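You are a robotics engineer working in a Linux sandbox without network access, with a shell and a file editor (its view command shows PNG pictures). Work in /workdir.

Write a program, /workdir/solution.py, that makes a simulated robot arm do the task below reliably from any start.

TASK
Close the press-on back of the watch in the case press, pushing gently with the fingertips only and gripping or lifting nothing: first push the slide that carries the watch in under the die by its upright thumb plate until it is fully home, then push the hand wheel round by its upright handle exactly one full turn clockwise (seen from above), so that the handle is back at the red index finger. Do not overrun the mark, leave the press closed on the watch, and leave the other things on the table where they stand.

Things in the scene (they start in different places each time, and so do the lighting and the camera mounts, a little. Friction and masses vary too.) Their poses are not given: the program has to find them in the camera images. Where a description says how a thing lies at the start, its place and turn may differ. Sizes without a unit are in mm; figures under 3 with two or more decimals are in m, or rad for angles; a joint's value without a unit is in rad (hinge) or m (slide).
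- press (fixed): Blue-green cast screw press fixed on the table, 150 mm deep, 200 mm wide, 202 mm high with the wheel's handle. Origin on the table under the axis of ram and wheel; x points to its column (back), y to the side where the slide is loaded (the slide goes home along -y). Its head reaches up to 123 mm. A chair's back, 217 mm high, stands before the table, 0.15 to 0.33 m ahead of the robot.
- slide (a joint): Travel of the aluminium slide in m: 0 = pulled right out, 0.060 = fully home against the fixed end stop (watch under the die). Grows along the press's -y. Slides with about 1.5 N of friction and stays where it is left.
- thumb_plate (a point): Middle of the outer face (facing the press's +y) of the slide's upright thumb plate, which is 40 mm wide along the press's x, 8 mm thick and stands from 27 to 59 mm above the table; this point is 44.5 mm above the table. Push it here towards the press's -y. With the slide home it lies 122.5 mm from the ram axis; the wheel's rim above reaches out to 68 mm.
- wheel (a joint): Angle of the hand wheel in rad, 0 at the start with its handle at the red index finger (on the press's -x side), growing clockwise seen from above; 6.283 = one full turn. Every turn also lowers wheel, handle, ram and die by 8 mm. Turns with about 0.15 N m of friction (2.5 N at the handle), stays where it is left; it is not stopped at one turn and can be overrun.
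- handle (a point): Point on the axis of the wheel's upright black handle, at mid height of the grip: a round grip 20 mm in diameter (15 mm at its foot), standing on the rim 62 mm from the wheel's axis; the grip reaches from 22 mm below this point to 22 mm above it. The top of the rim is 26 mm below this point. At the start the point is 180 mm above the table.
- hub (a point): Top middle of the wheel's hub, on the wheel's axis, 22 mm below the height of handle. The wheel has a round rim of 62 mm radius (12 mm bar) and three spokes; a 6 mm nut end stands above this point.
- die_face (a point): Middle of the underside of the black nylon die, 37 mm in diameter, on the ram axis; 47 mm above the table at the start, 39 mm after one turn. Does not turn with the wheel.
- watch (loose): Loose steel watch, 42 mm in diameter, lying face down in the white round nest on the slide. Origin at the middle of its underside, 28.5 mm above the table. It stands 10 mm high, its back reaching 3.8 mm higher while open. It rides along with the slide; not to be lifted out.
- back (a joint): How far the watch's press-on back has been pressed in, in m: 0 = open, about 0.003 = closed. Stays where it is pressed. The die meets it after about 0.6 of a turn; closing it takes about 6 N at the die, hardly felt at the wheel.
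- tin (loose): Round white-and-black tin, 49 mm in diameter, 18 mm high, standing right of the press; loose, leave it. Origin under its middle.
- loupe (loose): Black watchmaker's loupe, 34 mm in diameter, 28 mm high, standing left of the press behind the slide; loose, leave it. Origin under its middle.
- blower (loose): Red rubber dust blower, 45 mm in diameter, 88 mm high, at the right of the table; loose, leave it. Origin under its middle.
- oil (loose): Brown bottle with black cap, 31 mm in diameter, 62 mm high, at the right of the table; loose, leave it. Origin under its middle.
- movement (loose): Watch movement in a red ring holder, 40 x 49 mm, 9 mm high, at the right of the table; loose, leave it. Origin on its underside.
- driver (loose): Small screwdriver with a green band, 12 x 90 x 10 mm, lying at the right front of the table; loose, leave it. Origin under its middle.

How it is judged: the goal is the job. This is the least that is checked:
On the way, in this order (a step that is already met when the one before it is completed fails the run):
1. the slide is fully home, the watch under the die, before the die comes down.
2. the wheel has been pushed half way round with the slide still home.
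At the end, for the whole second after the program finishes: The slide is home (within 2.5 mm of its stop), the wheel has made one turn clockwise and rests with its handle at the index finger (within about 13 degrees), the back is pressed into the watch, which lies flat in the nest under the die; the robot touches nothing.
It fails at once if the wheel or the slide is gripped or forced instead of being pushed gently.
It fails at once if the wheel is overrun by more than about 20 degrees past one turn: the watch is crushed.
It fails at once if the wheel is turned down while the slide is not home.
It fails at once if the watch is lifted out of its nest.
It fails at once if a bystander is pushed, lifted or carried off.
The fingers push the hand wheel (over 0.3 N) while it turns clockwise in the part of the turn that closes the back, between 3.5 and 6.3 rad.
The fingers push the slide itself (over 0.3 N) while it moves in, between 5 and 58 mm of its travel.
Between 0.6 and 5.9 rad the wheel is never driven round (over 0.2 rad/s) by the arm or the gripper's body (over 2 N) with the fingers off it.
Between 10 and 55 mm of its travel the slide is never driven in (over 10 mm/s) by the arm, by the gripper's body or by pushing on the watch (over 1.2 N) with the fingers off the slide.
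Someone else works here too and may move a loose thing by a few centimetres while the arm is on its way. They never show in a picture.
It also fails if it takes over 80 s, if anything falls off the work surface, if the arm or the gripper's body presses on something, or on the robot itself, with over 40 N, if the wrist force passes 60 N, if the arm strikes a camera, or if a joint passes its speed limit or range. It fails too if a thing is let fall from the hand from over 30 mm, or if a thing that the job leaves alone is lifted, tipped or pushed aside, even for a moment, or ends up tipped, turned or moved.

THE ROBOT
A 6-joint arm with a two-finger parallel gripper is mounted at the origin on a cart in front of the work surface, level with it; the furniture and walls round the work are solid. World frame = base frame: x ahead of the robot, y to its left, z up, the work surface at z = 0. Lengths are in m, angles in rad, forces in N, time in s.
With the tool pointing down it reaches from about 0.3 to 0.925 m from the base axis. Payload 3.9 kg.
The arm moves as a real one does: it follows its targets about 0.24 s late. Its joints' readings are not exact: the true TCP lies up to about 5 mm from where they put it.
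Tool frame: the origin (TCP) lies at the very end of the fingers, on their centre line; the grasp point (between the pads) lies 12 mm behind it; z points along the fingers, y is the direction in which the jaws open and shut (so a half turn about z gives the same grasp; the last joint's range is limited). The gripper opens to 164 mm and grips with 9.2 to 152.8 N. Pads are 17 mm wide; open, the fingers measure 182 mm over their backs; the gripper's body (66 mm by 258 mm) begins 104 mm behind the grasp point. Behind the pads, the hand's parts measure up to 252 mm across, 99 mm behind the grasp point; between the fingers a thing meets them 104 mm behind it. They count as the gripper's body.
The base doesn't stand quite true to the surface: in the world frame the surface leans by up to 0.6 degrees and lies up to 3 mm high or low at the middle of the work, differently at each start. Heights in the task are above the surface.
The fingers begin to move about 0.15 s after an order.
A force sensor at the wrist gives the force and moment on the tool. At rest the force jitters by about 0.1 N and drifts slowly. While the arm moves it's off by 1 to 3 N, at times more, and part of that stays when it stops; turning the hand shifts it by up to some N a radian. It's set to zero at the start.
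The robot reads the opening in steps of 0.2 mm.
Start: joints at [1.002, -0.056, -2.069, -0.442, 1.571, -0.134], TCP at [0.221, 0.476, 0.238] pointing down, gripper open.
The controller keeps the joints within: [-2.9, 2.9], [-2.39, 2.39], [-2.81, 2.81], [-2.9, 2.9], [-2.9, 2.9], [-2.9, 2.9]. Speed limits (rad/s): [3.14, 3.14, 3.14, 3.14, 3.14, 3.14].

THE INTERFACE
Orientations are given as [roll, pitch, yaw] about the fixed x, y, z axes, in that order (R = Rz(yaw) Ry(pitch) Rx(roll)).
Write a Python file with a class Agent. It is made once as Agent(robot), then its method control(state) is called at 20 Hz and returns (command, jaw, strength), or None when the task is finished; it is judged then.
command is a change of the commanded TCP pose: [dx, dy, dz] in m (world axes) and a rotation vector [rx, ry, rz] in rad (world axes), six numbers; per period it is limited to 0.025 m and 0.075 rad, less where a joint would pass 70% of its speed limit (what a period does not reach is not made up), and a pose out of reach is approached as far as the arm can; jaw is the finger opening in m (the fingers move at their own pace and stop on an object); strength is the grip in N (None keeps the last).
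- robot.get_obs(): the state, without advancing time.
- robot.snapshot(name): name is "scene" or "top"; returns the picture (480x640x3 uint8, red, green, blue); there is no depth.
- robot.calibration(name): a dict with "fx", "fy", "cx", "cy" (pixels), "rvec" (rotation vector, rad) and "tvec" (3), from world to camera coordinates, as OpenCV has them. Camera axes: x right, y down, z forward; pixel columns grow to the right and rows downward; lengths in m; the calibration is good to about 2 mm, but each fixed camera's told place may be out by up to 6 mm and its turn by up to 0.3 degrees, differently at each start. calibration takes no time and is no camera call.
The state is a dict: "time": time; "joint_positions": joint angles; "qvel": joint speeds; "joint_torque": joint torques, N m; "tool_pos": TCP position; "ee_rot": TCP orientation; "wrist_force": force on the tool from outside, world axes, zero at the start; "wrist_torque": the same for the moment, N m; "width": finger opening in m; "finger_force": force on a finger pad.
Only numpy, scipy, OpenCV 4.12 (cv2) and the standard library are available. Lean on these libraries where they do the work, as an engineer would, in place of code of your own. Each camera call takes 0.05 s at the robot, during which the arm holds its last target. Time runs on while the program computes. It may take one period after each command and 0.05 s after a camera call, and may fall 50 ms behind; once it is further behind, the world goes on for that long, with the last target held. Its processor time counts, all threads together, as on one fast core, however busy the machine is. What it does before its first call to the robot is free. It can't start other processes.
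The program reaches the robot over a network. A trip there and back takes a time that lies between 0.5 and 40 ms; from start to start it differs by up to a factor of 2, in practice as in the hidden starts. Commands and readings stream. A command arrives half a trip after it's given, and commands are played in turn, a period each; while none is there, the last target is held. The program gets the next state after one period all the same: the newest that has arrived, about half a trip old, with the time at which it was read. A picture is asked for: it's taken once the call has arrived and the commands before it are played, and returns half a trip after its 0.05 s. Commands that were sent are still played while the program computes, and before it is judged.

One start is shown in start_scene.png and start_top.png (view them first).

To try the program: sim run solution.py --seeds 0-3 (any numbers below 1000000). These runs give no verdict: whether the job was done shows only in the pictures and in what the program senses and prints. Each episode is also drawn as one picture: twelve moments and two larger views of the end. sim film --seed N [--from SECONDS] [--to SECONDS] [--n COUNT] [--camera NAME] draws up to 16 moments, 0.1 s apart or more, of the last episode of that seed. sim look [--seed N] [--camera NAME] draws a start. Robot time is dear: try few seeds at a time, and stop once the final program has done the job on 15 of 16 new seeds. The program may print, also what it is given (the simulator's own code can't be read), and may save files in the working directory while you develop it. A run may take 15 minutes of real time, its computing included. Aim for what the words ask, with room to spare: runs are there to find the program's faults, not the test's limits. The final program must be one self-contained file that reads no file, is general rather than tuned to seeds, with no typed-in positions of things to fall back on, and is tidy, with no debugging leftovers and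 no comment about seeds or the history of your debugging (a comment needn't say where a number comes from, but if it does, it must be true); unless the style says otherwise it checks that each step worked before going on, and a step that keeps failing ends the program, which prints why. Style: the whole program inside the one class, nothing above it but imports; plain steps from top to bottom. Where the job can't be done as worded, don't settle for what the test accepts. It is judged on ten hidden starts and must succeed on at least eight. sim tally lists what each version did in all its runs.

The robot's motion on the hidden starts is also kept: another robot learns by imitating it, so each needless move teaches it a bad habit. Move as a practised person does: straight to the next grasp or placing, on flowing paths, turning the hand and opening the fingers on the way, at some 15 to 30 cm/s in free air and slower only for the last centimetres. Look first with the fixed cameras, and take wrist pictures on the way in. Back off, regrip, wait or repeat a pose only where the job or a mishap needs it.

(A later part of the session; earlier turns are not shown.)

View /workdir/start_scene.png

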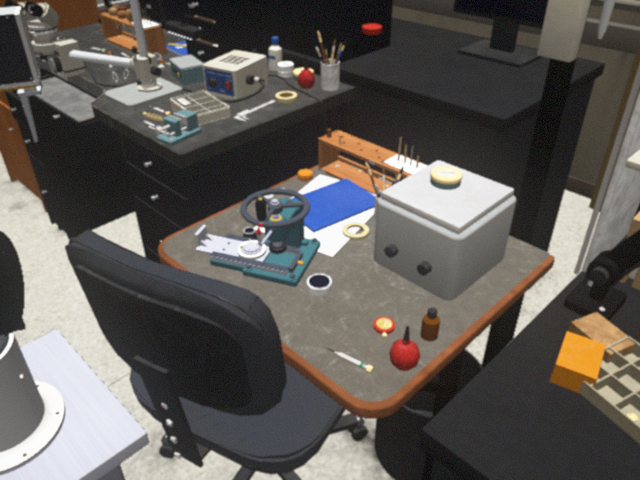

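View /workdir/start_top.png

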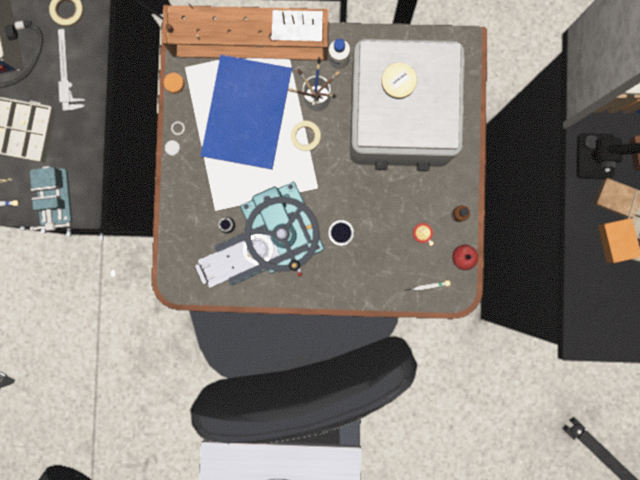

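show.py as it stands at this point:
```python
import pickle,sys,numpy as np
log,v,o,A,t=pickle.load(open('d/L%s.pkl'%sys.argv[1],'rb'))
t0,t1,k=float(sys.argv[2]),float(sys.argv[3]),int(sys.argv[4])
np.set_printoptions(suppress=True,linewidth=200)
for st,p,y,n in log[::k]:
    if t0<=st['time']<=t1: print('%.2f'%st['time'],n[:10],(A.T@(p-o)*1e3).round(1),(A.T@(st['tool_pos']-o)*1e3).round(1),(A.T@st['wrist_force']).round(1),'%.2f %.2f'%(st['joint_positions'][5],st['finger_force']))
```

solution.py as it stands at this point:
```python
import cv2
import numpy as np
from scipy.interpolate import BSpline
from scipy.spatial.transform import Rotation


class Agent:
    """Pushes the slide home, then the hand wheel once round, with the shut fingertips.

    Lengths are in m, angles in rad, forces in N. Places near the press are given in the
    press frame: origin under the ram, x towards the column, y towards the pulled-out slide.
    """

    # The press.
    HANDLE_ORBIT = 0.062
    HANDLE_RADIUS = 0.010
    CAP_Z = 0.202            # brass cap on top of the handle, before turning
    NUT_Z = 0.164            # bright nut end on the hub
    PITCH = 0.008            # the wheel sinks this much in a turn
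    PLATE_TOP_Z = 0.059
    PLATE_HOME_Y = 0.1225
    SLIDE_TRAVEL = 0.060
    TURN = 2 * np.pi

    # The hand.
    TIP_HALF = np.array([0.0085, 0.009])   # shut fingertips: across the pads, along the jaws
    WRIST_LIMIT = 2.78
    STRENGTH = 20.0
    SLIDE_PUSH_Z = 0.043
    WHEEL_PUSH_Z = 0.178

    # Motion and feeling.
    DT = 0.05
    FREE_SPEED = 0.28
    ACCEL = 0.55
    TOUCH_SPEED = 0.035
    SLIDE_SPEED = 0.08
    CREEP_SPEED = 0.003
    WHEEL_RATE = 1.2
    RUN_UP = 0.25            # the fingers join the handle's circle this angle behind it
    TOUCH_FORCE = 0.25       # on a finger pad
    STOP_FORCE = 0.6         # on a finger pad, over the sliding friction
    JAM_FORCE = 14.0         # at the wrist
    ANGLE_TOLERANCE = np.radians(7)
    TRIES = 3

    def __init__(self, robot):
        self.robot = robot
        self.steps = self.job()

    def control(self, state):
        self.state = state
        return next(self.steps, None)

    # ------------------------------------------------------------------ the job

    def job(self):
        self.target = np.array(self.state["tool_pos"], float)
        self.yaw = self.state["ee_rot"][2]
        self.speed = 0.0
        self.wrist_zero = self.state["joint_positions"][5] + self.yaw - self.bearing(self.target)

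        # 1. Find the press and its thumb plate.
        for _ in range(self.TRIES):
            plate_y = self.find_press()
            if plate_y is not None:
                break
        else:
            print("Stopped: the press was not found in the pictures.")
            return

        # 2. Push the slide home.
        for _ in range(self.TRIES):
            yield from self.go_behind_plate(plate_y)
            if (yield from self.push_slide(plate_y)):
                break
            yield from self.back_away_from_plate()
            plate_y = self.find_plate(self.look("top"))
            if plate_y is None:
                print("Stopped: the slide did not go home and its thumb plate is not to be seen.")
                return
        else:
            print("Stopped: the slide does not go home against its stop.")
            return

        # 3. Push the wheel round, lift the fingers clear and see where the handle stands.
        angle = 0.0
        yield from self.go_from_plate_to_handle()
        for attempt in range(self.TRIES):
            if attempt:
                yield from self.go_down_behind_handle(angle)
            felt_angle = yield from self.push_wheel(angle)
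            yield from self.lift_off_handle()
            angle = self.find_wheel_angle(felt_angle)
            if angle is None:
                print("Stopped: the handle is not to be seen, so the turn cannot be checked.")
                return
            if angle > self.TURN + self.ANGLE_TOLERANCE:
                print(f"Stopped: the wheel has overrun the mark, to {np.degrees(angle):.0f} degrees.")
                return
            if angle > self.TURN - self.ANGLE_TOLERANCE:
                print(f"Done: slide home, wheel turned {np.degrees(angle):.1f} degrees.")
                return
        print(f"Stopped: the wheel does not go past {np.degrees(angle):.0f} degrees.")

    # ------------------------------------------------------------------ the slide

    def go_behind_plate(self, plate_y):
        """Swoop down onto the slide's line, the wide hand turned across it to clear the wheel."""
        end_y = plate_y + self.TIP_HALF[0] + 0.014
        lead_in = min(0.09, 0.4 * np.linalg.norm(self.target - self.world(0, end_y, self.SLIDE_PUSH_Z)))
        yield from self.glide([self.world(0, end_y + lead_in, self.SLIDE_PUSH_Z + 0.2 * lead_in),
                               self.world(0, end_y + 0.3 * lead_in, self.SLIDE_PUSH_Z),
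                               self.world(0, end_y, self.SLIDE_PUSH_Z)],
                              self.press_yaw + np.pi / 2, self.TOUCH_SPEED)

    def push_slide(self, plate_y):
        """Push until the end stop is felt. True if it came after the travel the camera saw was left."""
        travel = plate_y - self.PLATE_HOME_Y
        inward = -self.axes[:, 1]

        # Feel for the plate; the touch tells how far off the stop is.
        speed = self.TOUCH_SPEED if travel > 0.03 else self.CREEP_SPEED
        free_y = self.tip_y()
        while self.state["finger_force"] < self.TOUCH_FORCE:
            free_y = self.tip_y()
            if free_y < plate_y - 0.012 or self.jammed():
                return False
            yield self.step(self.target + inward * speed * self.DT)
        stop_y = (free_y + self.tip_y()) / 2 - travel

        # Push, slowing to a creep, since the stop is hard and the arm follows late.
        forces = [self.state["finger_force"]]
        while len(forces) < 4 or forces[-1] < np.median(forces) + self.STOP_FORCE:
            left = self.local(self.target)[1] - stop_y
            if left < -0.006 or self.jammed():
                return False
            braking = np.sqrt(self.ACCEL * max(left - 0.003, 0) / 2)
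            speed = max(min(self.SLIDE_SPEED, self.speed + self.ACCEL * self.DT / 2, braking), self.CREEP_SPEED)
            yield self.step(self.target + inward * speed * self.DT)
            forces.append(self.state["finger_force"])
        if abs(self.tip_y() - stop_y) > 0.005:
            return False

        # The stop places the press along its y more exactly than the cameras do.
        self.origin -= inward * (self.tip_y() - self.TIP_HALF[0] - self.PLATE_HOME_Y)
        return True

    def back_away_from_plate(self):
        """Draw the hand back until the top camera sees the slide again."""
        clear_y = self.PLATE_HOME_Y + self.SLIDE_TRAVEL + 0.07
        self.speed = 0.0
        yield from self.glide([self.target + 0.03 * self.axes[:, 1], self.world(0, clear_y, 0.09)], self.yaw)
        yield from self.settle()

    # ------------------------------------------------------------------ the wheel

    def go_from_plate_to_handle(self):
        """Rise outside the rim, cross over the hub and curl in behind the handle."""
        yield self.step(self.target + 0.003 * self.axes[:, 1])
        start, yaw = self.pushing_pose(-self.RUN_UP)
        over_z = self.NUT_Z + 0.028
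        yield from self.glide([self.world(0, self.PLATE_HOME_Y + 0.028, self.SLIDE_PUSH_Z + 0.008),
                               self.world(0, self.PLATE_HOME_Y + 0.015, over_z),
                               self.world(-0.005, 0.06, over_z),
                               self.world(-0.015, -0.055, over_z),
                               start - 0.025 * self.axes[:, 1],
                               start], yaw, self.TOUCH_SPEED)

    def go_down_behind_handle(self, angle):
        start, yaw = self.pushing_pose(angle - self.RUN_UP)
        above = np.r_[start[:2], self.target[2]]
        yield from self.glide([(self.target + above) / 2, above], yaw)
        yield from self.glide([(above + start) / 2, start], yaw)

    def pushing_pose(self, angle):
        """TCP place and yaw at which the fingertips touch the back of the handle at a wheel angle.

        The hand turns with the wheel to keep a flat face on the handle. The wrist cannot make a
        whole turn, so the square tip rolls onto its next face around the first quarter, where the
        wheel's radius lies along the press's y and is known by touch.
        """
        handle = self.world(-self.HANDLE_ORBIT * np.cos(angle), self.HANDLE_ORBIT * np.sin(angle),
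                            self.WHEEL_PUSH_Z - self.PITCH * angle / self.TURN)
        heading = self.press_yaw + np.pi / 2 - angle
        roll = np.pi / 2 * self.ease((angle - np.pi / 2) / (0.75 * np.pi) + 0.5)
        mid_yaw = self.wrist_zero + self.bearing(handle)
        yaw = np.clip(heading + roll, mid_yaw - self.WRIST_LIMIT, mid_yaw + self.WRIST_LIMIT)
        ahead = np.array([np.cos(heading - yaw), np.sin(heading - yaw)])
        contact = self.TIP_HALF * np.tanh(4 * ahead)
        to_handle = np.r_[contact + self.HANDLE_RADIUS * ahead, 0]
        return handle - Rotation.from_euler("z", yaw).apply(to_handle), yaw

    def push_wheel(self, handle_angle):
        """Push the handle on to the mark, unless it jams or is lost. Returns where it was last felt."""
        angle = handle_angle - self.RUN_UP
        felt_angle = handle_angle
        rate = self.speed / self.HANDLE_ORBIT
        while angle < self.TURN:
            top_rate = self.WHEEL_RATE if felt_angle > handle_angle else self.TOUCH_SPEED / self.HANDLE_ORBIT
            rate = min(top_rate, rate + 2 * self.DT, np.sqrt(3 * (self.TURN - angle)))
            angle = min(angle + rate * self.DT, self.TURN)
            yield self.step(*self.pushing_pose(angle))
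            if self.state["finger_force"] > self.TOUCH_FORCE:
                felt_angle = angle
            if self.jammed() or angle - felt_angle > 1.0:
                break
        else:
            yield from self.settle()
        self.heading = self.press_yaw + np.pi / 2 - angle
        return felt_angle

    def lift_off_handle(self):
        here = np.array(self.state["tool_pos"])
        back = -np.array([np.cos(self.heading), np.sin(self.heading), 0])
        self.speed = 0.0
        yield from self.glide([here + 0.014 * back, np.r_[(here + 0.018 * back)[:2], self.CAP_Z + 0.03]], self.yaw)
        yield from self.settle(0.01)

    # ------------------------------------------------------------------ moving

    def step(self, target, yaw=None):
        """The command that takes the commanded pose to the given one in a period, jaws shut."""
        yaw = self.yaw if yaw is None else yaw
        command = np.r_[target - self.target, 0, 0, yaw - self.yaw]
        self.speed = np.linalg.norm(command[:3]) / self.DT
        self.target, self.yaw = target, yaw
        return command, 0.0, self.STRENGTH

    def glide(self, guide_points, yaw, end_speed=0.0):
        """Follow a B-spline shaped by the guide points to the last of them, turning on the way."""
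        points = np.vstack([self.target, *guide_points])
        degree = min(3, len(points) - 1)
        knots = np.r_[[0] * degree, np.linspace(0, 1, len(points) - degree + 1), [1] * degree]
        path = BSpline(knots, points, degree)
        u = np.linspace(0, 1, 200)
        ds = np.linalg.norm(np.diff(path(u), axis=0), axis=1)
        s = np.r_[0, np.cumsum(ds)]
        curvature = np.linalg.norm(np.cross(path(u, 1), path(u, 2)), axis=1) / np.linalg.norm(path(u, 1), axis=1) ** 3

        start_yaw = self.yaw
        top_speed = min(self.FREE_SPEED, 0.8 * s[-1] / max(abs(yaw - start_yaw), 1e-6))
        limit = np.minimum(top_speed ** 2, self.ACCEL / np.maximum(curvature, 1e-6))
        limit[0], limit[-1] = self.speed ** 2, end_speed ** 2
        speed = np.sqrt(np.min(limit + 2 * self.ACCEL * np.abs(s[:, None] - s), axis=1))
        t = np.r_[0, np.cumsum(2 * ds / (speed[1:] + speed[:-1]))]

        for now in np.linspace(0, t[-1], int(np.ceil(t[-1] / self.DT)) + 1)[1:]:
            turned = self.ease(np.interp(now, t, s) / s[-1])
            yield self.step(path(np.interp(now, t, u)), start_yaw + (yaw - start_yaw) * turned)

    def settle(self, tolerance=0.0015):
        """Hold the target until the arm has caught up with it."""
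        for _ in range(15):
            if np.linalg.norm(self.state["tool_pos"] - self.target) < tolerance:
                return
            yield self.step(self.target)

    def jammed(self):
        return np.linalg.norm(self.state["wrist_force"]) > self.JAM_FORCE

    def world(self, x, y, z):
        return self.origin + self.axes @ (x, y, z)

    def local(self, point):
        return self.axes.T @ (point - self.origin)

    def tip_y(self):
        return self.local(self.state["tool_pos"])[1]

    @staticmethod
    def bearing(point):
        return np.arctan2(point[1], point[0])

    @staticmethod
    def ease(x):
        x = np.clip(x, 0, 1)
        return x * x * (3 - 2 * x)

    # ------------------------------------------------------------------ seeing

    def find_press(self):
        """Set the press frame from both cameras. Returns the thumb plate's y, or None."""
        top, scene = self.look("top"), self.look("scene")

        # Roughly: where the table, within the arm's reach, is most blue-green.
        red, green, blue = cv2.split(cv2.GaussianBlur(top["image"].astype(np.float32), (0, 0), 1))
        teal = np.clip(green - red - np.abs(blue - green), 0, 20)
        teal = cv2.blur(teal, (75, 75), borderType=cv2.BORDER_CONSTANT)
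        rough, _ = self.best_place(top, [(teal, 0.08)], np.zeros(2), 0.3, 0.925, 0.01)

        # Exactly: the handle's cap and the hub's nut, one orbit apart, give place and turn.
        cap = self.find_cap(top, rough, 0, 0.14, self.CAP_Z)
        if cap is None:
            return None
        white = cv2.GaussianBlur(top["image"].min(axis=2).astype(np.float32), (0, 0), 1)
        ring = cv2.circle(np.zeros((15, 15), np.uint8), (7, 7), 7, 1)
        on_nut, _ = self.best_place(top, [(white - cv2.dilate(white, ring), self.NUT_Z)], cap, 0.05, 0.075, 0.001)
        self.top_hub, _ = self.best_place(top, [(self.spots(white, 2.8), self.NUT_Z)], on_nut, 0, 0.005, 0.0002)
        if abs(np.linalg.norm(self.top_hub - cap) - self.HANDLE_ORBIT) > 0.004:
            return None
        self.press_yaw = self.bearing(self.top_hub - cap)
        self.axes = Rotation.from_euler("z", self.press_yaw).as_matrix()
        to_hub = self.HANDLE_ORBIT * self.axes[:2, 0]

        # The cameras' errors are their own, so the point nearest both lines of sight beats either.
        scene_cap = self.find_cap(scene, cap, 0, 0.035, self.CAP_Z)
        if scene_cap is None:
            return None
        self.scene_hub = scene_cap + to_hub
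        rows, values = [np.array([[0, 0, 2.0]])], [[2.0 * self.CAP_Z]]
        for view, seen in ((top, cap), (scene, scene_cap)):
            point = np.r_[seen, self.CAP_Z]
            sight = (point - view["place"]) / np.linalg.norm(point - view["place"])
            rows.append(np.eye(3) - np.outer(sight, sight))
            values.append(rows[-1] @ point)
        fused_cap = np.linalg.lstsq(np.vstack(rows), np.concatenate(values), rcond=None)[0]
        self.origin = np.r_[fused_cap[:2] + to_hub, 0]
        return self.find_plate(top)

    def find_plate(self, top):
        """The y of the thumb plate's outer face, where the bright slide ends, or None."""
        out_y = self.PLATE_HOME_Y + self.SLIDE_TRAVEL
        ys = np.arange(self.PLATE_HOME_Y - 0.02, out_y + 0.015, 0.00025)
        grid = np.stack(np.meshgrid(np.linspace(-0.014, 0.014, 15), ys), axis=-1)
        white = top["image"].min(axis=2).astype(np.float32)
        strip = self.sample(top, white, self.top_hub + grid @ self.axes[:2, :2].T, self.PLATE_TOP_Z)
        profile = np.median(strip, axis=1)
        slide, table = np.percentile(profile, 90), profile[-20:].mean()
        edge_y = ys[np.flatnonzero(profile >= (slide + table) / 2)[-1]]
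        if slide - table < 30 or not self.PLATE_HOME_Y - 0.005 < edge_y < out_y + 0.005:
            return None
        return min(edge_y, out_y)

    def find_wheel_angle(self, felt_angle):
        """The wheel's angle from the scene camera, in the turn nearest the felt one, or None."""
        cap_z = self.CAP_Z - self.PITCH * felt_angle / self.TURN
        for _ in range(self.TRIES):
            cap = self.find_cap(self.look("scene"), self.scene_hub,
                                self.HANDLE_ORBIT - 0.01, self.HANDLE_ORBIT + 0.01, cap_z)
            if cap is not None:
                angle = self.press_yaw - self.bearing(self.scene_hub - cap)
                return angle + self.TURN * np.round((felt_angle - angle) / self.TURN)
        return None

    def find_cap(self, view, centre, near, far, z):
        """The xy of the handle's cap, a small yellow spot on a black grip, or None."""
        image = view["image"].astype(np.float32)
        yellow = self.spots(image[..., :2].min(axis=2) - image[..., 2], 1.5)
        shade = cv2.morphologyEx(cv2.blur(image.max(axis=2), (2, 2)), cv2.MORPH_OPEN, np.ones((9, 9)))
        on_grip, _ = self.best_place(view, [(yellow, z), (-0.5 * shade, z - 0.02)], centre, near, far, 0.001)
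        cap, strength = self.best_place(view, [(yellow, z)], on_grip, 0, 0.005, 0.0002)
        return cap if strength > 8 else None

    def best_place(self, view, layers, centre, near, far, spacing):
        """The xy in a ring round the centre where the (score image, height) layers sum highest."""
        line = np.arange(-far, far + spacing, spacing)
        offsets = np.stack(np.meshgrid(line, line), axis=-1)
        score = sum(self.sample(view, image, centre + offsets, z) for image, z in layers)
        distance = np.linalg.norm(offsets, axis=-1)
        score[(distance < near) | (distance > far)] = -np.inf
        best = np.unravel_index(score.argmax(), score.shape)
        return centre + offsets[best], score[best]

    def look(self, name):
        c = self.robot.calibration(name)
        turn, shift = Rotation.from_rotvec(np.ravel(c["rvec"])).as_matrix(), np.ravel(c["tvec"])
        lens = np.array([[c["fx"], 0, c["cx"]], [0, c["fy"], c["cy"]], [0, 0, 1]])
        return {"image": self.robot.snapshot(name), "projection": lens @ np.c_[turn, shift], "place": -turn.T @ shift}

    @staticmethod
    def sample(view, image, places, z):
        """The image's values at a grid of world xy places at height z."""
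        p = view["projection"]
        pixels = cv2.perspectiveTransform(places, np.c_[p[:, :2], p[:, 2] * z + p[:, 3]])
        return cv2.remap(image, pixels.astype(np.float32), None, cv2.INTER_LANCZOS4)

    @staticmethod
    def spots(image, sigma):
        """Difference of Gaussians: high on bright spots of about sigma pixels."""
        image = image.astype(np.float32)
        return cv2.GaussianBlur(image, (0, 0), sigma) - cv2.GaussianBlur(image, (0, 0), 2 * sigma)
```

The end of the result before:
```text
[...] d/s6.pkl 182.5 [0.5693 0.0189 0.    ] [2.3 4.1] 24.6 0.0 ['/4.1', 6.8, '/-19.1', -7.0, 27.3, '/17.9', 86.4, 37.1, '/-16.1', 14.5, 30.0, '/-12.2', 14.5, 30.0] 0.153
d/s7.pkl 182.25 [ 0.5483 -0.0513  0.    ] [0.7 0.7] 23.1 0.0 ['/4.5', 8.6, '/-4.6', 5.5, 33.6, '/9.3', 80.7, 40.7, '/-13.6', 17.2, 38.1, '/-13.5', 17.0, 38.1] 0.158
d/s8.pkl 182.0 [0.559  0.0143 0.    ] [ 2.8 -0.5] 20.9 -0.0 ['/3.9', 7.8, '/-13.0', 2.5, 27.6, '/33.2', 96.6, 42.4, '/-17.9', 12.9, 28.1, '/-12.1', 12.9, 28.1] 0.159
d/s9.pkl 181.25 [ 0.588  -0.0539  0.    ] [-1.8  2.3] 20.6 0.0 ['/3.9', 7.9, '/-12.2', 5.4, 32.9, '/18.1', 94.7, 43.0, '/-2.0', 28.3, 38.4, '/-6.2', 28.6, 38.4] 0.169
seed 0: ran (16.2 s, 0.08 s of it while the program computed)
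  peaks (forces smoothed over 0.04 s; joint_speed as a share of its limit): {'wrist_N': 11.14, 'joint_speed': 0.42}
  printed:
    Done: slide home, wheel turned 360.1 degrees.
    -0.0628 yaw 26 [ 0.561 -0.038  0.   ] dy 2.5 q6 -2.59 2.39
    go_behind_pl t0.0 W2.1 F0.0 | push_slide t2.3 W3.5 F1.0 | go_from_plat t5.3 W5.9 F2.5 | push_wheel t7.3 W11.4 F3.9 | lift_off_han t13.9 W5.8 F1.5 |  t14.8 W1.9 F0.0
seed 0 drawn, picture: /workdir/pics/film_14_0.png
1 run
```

```bash
cd /workdir; python3 show.py -0.0628 1.8 20 2
```

View /workdir/pics/film_14_0.png

```text
1.81 go_behind_ [ -5.4 274.4  62.1] [-15.6 349.5  98. ] [-0.6  0.9 -0.6] -1.34 0.00
1.91 go_behind_ [ -2.5 251.2  53.1] [-11.2 324.8  86.2] [-0.4  0.  -0.1] -1.46 0.00
2.01 go_behind_ [ -0.8 232.6  47.1] [ -7.1 300.1  75. ] [-0.4 -0.3 -0.1] -1.56 0.00
2.11 go_behind_ [ -0.1 218.7  44. ] [ -3.9 276.3  64.9] [-0.4  0.  -0.4] -1.66 0.00
2.21 go_behind_ [ -0.  209.9  43. ] [ -1.9 255.   56.6] [-1.5  0.1 -0.3] -1.73 0.00
2.31 push_slide [ -0.  205.7  43. ] [ -1.6 237.5  50.2] [-0.6 -0.2 -0.2] -1.79 0.00
2.41 push_slide [ -0.  202.2  43. ] [ -1.1 224.2  46.8] [-0.5 -0.8 -0.7] -1.82 0.00
2.51 push_slide [ -0.  198.7  43. ] [ -0.6 215.   45. ] [-1.3 -0.4 -0.6] -1.85 0.00
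2.61 push_slide [ -0.  195.2  43. ] [ -0.2 208.6  44.3] [-0.6 -0.2 -0.4] -1.86 0.00
2.71 push_slide [  0.  191.7  43. ] [  0.1 203.8  43.9] [-0.9  0.4 -0.4] -1.87 0.00
2.81 push_slide [ -0.  188.2  43. ] [  0.3 199.6  43.7] [-0.8  0.3 -0.2] -1.88 0.00
2.91 push_slide [ -0.  184.7  43. ] [  0.5 195.7  43.7] [-0.7 -0.1 -0.1] -1.89 0.00
3.01 push_slide [ -0.  181.2  43. ] [  0.7 192.   43.8] [-1.1  0.2  0.1] -1.90 0.00
3.11 push_slide [ -0.  175.7  43. ] [  0.7 188.6  43.7] [-0.6  2.2  1.6] -1.91 0.81
3.21 push_slide [  0.  167.8  43. ] [  0.6 184.9  43.7] [-1.1  2.1  1.6] -1.91 0.85
3.31 push_slide [  0.  159.8  43. ] [  0.6 180.3  43.6] [-0.7  2.1  1.4] -1.92 0.89
3.41 push_slide [  0. 152.  43.] [  0.6 174.2  43.6] [-1.3  2.5  1.8] -1.93 0.90
3.51 push_slide [  0.  145.3  43. ] [  0.6 167.2  43.5] [-0.6  2.4  1.5] -1.95 0.90
3.61 push_slide [  0.  140.2  43. ] [  0.5 159.8  43.5] [-1.2  2.2  1.1] -1.96 0.89
3.71 push_slide [  0.  136.5  43. ] [  0.5 152.8  43.5] [-1.2  1.6  1.6] -1.97 0.86
3.81 push_slide [  0.  134.4  43. ] [  0.5 146.7  43.4] [-1.   1.5  1. ] -1.98 0.84
3.91 push_slide [  0.  133.8  43. ] [  0.4 141.8  43.4] [-0.3  1.7  0.7] -1.99 0.81
4.01 push_slide [  0.  133.5  43. ] [  0.4 138.3  43.4] [-0.2  2.   0.5] -2.00 0.78
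4.11 push_slide [  0.  133.2  43. ] [  0.4 136.2  43.4] [-0.1  1.8  0.3] -2.00 0.76
4.21 push_slide [  0.  132.9  43. ] [  0.4 135.   43.4] [ 0.2  1.8 -0.3] -2.01 0.76
4.31 push_slide [ -0.  132.6  43. ] [  0.4 134.3  43.4] [ 0.5  1.7 -0.9] -2.01 0.76
4.41 push_slide [ -0.  132.3  43. ] [  0.4 133.8  43.4] [ 0.5  2.  -0.8] -2.01 0.76
4.51 push_slide [ -0. 132.  43.] [  0.4 133.4  43.4] [ 0.5  1.7 -1.1] -2.01 0.76
4.61 push_slide [ -0.  131.7  43. ] [  0.3 133.   43.4] [ 0.2  2.  -0.8] -2.01 0.76
4.71 push_slide [ -0.  131.4  43. ] [  0.3 132.6  43.4] [ 0.3  1.9 -0.9] -2.01 0.76
4.81 push_slide [ -0.  131.1  43. ] [  0.3 132.3  43.4] [ 0.1  1.8 -1. ] -2.01 0.76
4.91 push_slide [ -0.  130.8  43. ] [  0.4 132.   43.4] [ 0.5  1.7 -1.3] -2.01 0.76
5.01 push_slide [ -0.  130.5  43. ] [  0.3 131.7  43.4] [ 0.3  1.8 -1.3] -2.01 0.76
5.11 push_slide [ -0.  130.2  43. ] [  0.3 131.3  43.4] [ 0.   1.8 -1. ] -2.01 0.76
5.21 push_slide [ -0.  129.9  43. ] [  0.3 131.   43.4] [ 0.1  1.8 -1.2] -2.01 0.76
5.31 go_from_pl [ -0.  135.8  45. ] [  0.3 131.   43.4] [-0.7  5.3  1.1] -2.01 2.52
5.41 go_from_pl [ -0.  140.6  54.2] [  0.3 131.   43.4] [-1.   2.8  1.2] -2.01 1.22
5.51 go_from_pl [ -0.  143.1  69.8] [  0.1 132.2  44.7] [-0.9 -0.4 -0.9] -2.01 0.00
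5.61 go_from_pl [ -0.1 143.   90.9] [ -0.5 135.9  49.5] [-1.   0.7 -1.3] -2.00 0.00
5.71 go_from_pl [ -0.3 139.6 116.9] [ -0.4 139.1  59.7] [-0.7 -0.1 -0.9] -2.00 0.00
5.81 go_from_pl [ -0.6 133.1 143.1] [ -0.1 140.3  75.1] [-0.5  0.8 -1.2] -2.00 0.00
5.91 go_from_pl [ -1.  124.2 163.9] [  0.6 139.7  95.3] [-0.6  0.6 -0.6] -2.02 0.00
6.01 go_from_pl [ -1.7 113.3 177.7] [  1.1 136.1 118.1] [-0.4  1.3  0.4] -2.04 0.00
6.11 go_from_pl [ -2.5 100.1 186.3] [  1.1 129.8 140.1] [-0.6  0.8  1. ] -2.07 0.00
6.21 go_from_pl [ -3.7  82.2 190.9] [  0.5 121.4 158.5] [-1.5  0.7  1.1] -2.10 0.00
6.31 go_from_pl [ -5.5  58.5 192. ] [ -0.4 110.6 172.2] [-1.7  1.   0.8] -2.14 0.00
6.41 go_from_pl [ -7.8  31.2 192. ] [ -1.6  96.3 181.6] [-1.   1.4  0.7] -2.18 0.00
6.51 go_from_pl [-11.2   3.9 191.6] [ -3.   77.6 187.6] [-2.1  1.4  0.4] -2.24 0.00
6.61 go_from_pl [-16.3 -19.4 190.5] [ -4.7  55.  190.6] [-1.  1.  0.] -2.30 0.00
6.71 go_from_pl [-23.4 -36.6 188.6] [ -7.2  30.3 191.8] [-0.  -0.1  0.8] -2.37 0.00
6.81 go_from_pl [-32.4 -47.3 185.9] [-11.2   6.3 191.7] [-0.6 -1.2  0. ] -2.43 0.00
6.91 go_from_pl [-41.6 -51.7 182.9] [-17.2 -14.2 190.4] [-1.  -0.1  0.4] -2.48 0.00
7.01 go_from_pl [-48.9 -50.4 180.5] [-24.6 -30.1 188.5] [-1.7 -0.6 -0.8] -2.52 0.00
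7.11 go_from_pl [-53.8 -44.1 178.9] [-32.1 -41.2 187.1] [-0.9 -0.6  1.5] -2.55 0.00
7.21 go_from_pl [-55.4 -35.7 178.3] [-40.3 -45.6 183.8] [-1.4 -0.8 -0.3] -2.58 0.00
7.31 push_wheel [-56.4 -31.7 178.3] [-46.7 -44.6 181.4] [-1.3 -0.8 -0.3] -2.59 0.00
7.41 push_wheel [-58.1 -28.4 178.2] [-51.  -40.6 180.1] [-1.6  0.2 -0.1] -2.59 0.00
7.51 push_wheel [-59.6 -25.1 178.1] [-53.8 -36.5 179.5] [-1.1  0.6 -0.2] -2.57 0.00
7.61 push_wheel [-60.9 -21.7 178.1] [-56.  -32.5 179.1] [-1.   0.3 -0.4] -2.54 0.00
7.71 push_wheel [-62.1 -18.2 178. ] [-57.7 -28.8 178.9] [-0.9  0.6 -0.2] -2.49 0.00
7.81 push_wheel [-63.  -14.7 177.9] [-59.3 -25.3 178.7] [-0.6  0.1 -0.3] -2.43 0.00
7.91 push_wheel [-63.7 -11.1 177.9] [-60.6 -21.8 178.6] [-0.6  0.6  0.2] -2.38 0.00
8.01 push_wheel [-64.3  -7.5 177.8] [-61.8 -18.3 178.5] [-1.1  0.1 -0.1] -2.32 0.00
8.11 push_wheel [-64.6  -2.9 177.7] [-62.7 -14.9 178.5] [-0.8 -2.7 -1.1] -2.26 1.35
8.21 push_wheel [-64.6   3.  177.6] [-63.5 -11.4 178.5] [-1.8 -2.  -0.4] -2.20 1.40
8.31 push_wheel [-64.   10.2 177.4] [-64.1  -7.3 178.4] [-2.2 -2.8 -0.6] -2.13 1.46
8.41 push_wheel [-62.8  18.1 177.3] [-64.5  -2.4 178.3] [-3.  -2.8  0.1] -2.04 1.55
8.51 push_wheel [-61.1  26.1 177.1] [-64.3   3.6 178.1] [-2.7 -1.6  0. ] -1.94 1.59
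8.61 push_wheel [-58.7  34.  177. ] [-63.5  10.4 178.1] [-0.1 -3.8 -2.1] -1.84 1.37
8.71 push_wheel [-55.3  41.3 176.8] [-62.1  17.7 178.2] [ 0.1 -4.2  0.1] -1.74 1.42
8.81 push_wheel [-50.9  47.6 176.7] [-60.2  25.3 178.1] [ 0.2 -3.7 -0.4] -1.65 1.48
8.91 push_wheel [-45.3  52.7 176.5] [-57.6  32.7 178. ] [-0.5 -4.3  0.2] -1.58 1.54
9.01 push_wheel [-39.   56.8 176.4] [-54.   39.4 177.9] [ 1.5 -6.6 -1.1] -1.52 2.61
9.11 push_wheel [-32.2  59.8 176.2] [-50.2  45.7 177.6] [-1.1 -4.8  0.6] -1.47 2.01
9.21 push_wheel [-24.9  61.8 176.1] [-45.1  50.7 177.3] [-1.2 -6.3 -0.4] -1.44 2.41
9.31 push_wheel [-17.5  63.  175.9] [-39.3  54.4 177.2] [-1.  -8.  -0.4] -1.41 3.02
9.41 push_wheel [ -9.9  63.3 175.7] [-32.8  57.1 177.1] [-2.  -8.2  0.7] -1.39 3.26
9.51 push_wheel [ -2.2  62.8 175.6] [-26.   58.6 177. ] [ -2.2 -10.5  -0.4] -1.37 3.82
9.61 push_wheel [  5.5  61.6 175.4] [-18.9  59.5 176.9] [ -3.4 -10.8   1.3] -1.36 3.83
9.71 push_wheel [ 13.3  60.  175.3] [-11.5  59.9 176.6] [-4.8 -8.6  0.6] -1.35 3.52
9.81 push_wheel [ 21.2  58.  175.1] [ -3.4  60.9 176.2] [-4.  -1.6  0.6] -1.33 1.63
9.91 push_wheel [ 29.   55.4 175. ] [  4.7  60.7 175.9] [-3.2  0.9  0. ] -1.31 1.18
10.01 push_wheel [ 36.6  52.1 174.8] [ 13.1  59.7 175.7] [-3.4  1.1 -0.4] -1.28 1.14
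10.11 push_wheel [ 43.4  47.7 174.7] [ 21.   57.8 175.5] [-3.4  0.6  0.3] -1.24 1.21
10.21 push_wheel [ 49.1  42.3 174.5] [ 28.6  55.1 175.3] [-3.8  1.4 -0. ] -1.19 1.26
10.31 push_wheel [ 53.8  36.1 174.4] [ 35.9  51.7 175.1] [-3.6  0.7  0.2] -1.12 1.30
10.41 push_wheel [ 57.8  29.4 174.2] [ 42.5  47.7 175. ] [-3.5  2.1  0.5] -1.04 1.31
10.51 push_wheel [ 60.9  22.3 174.1] [ 48.4  43.  174.8] [-3.1  1.3  0.6] -0.94 1.31
10.61 push_wheel [ 63.1  14.9 173.9] [ 53.4  37.3 174.6] [-2.8  1.2  0.2] -0.83 1.31
10.71 push_wheel [ 64.4   7.2 173.8] [ 57.4  30.9 174.4] [-2.6  1.5  0.9] -0.73 1.30
10.81 push_wheel [ 64.8  -0.6 173.6] [ 60.6  24.  174.3] [-2.8  1.8  0.6] -0.62 1.29
10.91 push_wheel [ 64.3  -8.3 173.5] [ 63.   16.8 174.1] [-1.3  1.6  0.3] -0.50 1.26
11.01 push_wheel [ 62.8 -16.  173.3] [ 64.4   9.3 174. ] [-1.3  2.2  0.3] -0.39 1.27
11.11 push_wheel [ 60.5 -23.4 173.2] [ 65.    1.8 173.9] [-0.2  1.9 -0.6] -0.28 1.33
11.21 push_wheel [ 57.2 -30.5 173. ] [ 64.8  -5.7 173.8] [ 2.3  2.6 -1.7] -0.18 1.49
11.31 push_wheel [ 53.2 -37.1 172.8] [ 63.7 -13.1 173.8] [ 4.2  0.6 -1.9] -0.07 1.72
11.41 push_wheel [ 48.4 -43.2 172.7] [ 61.6 -20.6 173.8] [ 5.1 -0.7 -2.4] 0.04 1.81
11.51 push_wheel [ 42.9 -48.7 172.5] [ 58.6 -27.7 173.9] [ 5.8 -0.8 -1.8] 0.15 1.94
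11.61 push_wheel [ 36.7 -53.4 172.4] [ 54.7 -34.4 173.9] [ 5.1 -1.6 -1.3] 0.26 1.97
11.71 push_wheel [ 30.1 -57.5 172.2] [ 50.4 -40.9 173.8] [ 5.7 -2.6 -0.4] 0.36 2.03
11.81 push_wheel [ 23.  -60.6 172.1] [ 45.1 -46.5 173.7] [ 5.2 -3.3 -0.2] 0.47 2.08
11.91 push_wheel [ 15.5 -63.  171.9] [ 39.1 -51.5 173.6] [ 5.8 -4.3  0.2] 0.58 2.12
12.01 push_wheel [  7.9 -64.4 171.8] [ 32.4 -55.7 173.5] [ 4.6 -5.2 -0.8] 0.69 2.12
12.11 push_wheel [  0.1 -64.8 171.6] [ 25.3 -59.  173.4] [ 4.6 -5.6 -0.1] 0.80 2.13
12.21 push_wheel [ -7.6 -64.4 171.5] [ 17.9 -61.5 173.3] [ 3.5 -6.4  0.3] 0.91 2.13
12.31 push_wheel [-15.3 -63.  171.3] [ 10.2 -63.1 173.2] [ 3.3 -6.5 -0. ] 1.02 2.13
12.41 push_wheel [-22.7 -60.7 171.2] [  2.4 -63.8 173. ] [ 2.2 -6.1 -0.4] 1.13 2.12
12.51 push_wheel [-29.8 -57.6 171. ] [ -5.4 -63.5 172.9] [ 1.9 -6.1 -0.4] 1.24 2.11
12.61 push_wheel [-36.5 -53.6 170.9] [-13.1 -62.3 172.7] [ 0.9 -6.5  0.1] 1.35 2.09
12.71 push_wheel [-42.7 -48.8 170.7] [-20.6 -60.1 172.5] [-0.3 -7.7  0.4] 1.47 2.06
12.81 push_wheel [-48.2 -43.4 170.6] [-27.7 -57.  172.3] [-0.7 -6.7  0.3] 1.58 2.03
12.91 push_wheel [-52.7 -37.8 170.4] [-34.4 -53.1 172.1] [-1.6 -7.2 -0.1] 1.70 1.99
13.01 push_wheel [-56.  -32.6 170.3] [-40.5 -48.4 171.9] [-2.1 -7.4  0.4] 1.82 1.94
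13.11 push_wheel [-58.4 -28.1 170.2] [-46.  -43.4 171.7] [-2.6 -5.7  0.2] 1.93 1.89
13.21 push_wheel [-60.1 -24.4 170.1] [-50.6 -38.7 171.5] [-3.3 -6.1  0.7] 2.04 1.82
13.31 push_wheel [-61.2 -21.5 170.1] [-54.2 -34.  171.4] [-3.8 -5.3  0.6] 2.13 1.78
13.41 push_wheel [-61.8 -19.6 170. ] [-56.8 -29.7 171.2] [-3.9 -4.7  0.9] 2.21 1.71
13.51 push_wheel [-62. -19. 170.] [-58.7 -26.  171.1] [-4.1 -4.   1.2] 2.28 1.65
13.61 push_wheel [-62. -19. 170.] [-59.9 -23.3 171. ] [-4.  -3.9  1.1] 2.33 1.56
13.71 push_wheel [-62. -19. 170.] [-60.7 -21.5 170.9] [-4.1 -4.   1.5] 2.36 1.52
13.81 push_wheel [-62. -19. 170.] [-61.1 -20.4 170.8] [-3.7 -3.6  2.2] 2.37 1.47
13.91 lift_off_h [-62.  -19.6 170.1] [-61.3 -19.7 170.8] [-3.3 -3.5  2.8] 2.38 1.46
14.01 lift_off_h [-61.8 -23.9 172.2] [-61.4 -19.3 170.7] [-3.2 -3.2  2.8] 2.38 1.42
14.11 lift_off_h [-61.5 -29.  180.2] [-61.4 -19.3 170.7] [-2.9 -2.9  2.8] 2.39 1.36
14.21 lift_off_h [-61.4 -33.1 194. ] [-61.3 -20.  171.4] [-1.4  0.  -0.6] 2.38 0.00
14.31 lift_off_h [-61.3 -35.8 210.4] [-61.2 -23.4 175.6] [-1.5 -0.4 -1.1] 2.38 0.00
14.41 lift_off_h [-61.3 -37.  222.4] [-60.7 -27.7 184.8] [-1.1 -1.4 -0.9] 2.37 0.00
14.51 lift_off_h [-61.3 -37.6 229.6] [-60.4 -31.3 196.9] [-1.4 -0.9  0.6] 2.37 0.00
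14.61 lift_off_h [-61.3 -37.7 232. ] [-60.1 -33.9 209.2] [-1.4 -1.4  0.7] 2.37 0.00
14.71 lift_off_h [-61.3 -37.7 232. ] [-60.1 -35.4 219.2] [-1.6 -1.   0.7] 2.37 0.00
```

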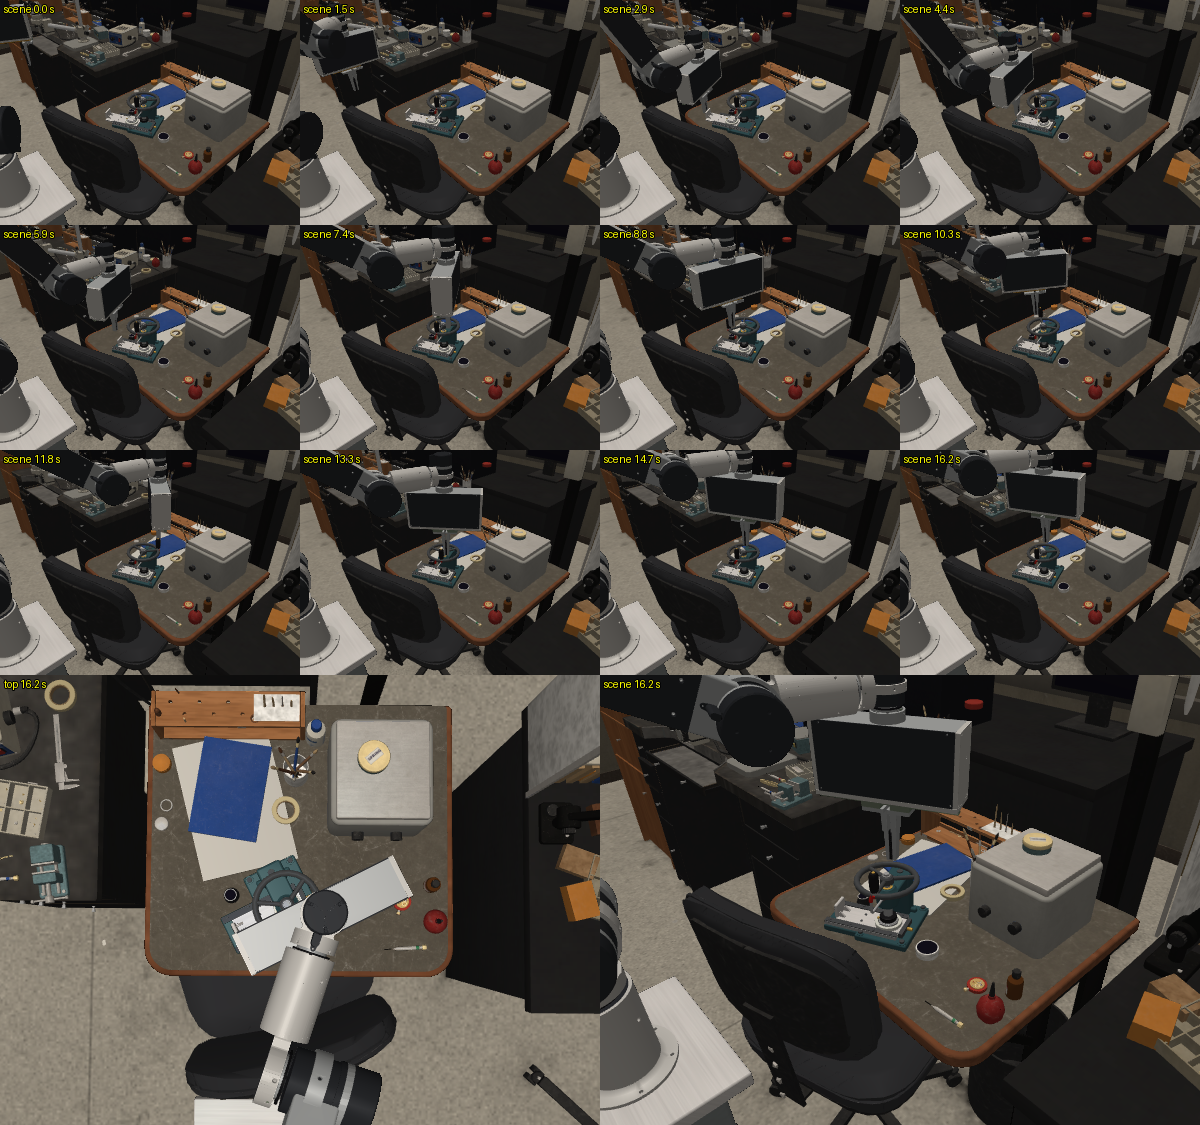

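```bash
cd /workdir; python3 - <<'E'
s=open('solution.py').read()
a=s.index('    def pushing_pose'); b=s.index('    def lift_off_handle')
s=s[:a]+'''    def pushing_pose(self, angle, give=0.0):
        """TCP place and yaw at which the fingertips touch the back of the handle at a wheel angle.

        The hand turns with the wheel to keep a flat face on the handle. The wrist cannot make a
        whole turn, so in the first half the square tip changes face: it shifts until the handle is
        at its corner, rolls round that, and shifts to the middle of the next face. Shifting on a
        slanted face would wedge. `give` moves the tip outwards.
        """
        degrees = np.degrees(angle)
        to_corner = self.ease((degrees - 25) / 50)
        roll = np.pi / 2 * self.ease((degrees - 45) / 135)
        from_corner = self.ease((degrees - 120) / 60)

        orbit = self.HANDLE_ORBIT + give + 0.002 * (to_corner - from_corner)
        handle = self.world(-orbit * np.cos(angle), orbit * np.sin(angle),
                            self.WHEEL_PUSH_Z - self.PITCH * angle / self.TURN)
        heading = self.press_yaw + np.pi / 2 - angle
        mid_yaw = self.wrist_zero + self.bearing(handle)
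        yaw = np.clip(heading + roll, mid_yaw - self.WRIST_LIMIT, mid_yaw + self.WRIST_LIMIT)
        contact = Rotation.from_euler("z", yaw).apply([*self.TIP_HALF * (1 - from_corner, -to_corner), 0])
        return handle - self.HANDLE_RADIUS * self.direction(heading) - contact, yaw

    def push_wheel(self, handle_angle):
        """Push the handle on to the mark, unless it jams or is lost. Returns where it was last felt."""
        angle, felt_angle = handle_angle - self.RUN_UP, handle_angle
        rate = self.speed / self.HANDLE_ORBIT
        give = 0.0
        while angle < self.TURN and angle - felt_angle < 1.0 and not self.jammed():
            rate = min(self.WHEEL_RATE, rate + 1.0 * self.DT, np.sqrt(3 * (self.TURN - angle)))
            angle = min(angle + rate * self.DT, self.TURN)
            yield self.step(*self.pushing_pose(angle, give))
            if self.state["finger_force"] > self.TOUCH_FORCE:
                felt_angle = angle
                # Yield to a sideways load on the handle, beyond what the sensor may be off by.
                outward = self.direction(self.press_yaw + np.pi - angle + rate * self.LAG)
                load = outward @ self.state["wrist_force"]
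                load -= np.clip(load, -self.FORCE_DOUBT, self.FORCE_DOUBT)
                give = np.clip(give + self.GIVE_RATE * load * self.DT, -self.MAX_GIVE, self.MAX_GIVE)
        self.heading = self.press_yaw + np.pi / 2 - angle
        if angle == self.TURN:
            yield from self.settle()
        return felt_angle

'''+s[b:]
s=s.replace("back = -np.array([np.cos(self.heading), np.sin(self.heading), 0])","back = -self.direction(self.heading)")
s=s.replace('''    @staticmethod
    def ease''','''    @staticmethod
    def direction(bearing):
        return np.array([np.cos(bearing), np.sin(bearing), 0])

    @staticmethod
    def ease''')
s=s.replace('''    DT = 0.05
''','''    DT = 0.05
    LAG = 0.3                # from a command to the reading that shows it
''')
s=s.replace('''    ANGLE_TOLERANCE =''','''    FORCE_DOUBT = 2.0        # error of the wrist sensor on the move
    GIVE_RATE = 0.0008       # m/s of yielding per N
    MAX_GIVE = 0.006
    ANGLE_TOLERANCE =''')
s=s.replace('RUN_UP = 0.25            #','RUN_UP = 0.2             #').replace('left - 0.003','left - 0.002')
open('solution.py','w').write(s)
E
cat solution.py tail.py > dbg.py; sim run dbg.py --seeds 0-3
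```

```text
seed 0: ran (15.55 s, 0.08 s of it while the program computed)
  peaks (forces smoothed over 0.04 s; joint_speed as a share of its limit): {'wrist_N': 6.08, 'joint_speed': 0.43}
  printed:
    Done: slide home, wheel turned 360.2 degrees.
    -0.0628 yaw 26 [ 0.561 -0.038  0.   ] dy 2.5 q6 -2.54 2.38
    go_behind_pl t0.0 W2.1 F0.0 | push_slide t2.3 W3.5 F1.3 | go_from_plat t5.0 W6.1 F2.7 | push_wheel t7.0 W7.9 F2.1 | lift_off_han t13.3 W4.3 F1.3 |  t14.1 W2.0 F0.0
seed 1: ran (15.27 s, 0.07 s of it while the program computed)
  peaks (forces smoothed over 0.04 s; joint_speed as a share of its limit): {'wrist_N': 5.66, 'joint_speed': 0.43}
  printed:
    Done: slide home, wheel turned 360.6 degrees.
    -0.0690 yaw 26 [0.57  0.013 0.   ] dy 5.7 q6 -2.44 2.49
    go_behind_pl t0.0 W2.0 F0.0 | push_slide t2.2 W3.8 F1.2 | go_from_plat t4.8 W6.2 F2.5 | push_wheel t6.8 W5.2 F2.0 | lift_off_han t13.0 W3.6 F1.4 |  t13.8 W1.5 F0.0
seed 2: ran (15.24 s, 0.08 s of it while the program computed)
  peaks (forces smoothed over 0.04 s; joint_speed as a share of its limit): {'wrist_N': 5.14, 'joint_speed': 0.43}
  printed:
    Done: slide home, wheel turned 359.3 degrees.
    -0.0568 yaw 21 [ 0.529 -0.046  0.   ] dy 5.1 q6 -2.47 2.45
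    go_behind_pl t0.0 W1.8 F0.0 | push_slide t2.3 W3.0 F0.9 | go_from_plat t4.7 W5.4 F2.5 | push_wheel t6.8 W5.7 F1.9 | lift_off_han t12.9 W3.7 F1.3 |  t13.8 W0.8 F0.0
seed 3: ran (15.68 s, 0.09 s of it while the program computed)
  peaks (forces smoothed over 0.04 s; joint_speed as a share of its limit): {'wrist_N': 5.71, 'joint_speed': 0.43}
  printed:
    Done: slide home, wheel turned 360.0 degrees.
    -0.0675 yaw 14 [ 0.532 -0.037  0.   ] dy -0.9 q6 -2.32 2.61
    go_behind_pl t0.0 W1.6 F0.0 | push_slide t2.3 W2.9 F0.9 | go_from_plat t5.1 W5.3 F2.0 | push_wheel t7.2 W6.5 F2.1 | lift_off_han t13.4 W3.0 F1.1 |  t14.2 W0.9 F0.0
seed 0 drawn, picture: /workdir/pics/film_18_0.png
seed 1 drawn, picture: /workdir/pics/film_18_1.png
seed 2 drawn, picture: /workdir/pics/film_18_2.png
seed 3 drawn, picture: /workdir/pics/film_18_3.png
4 run
```

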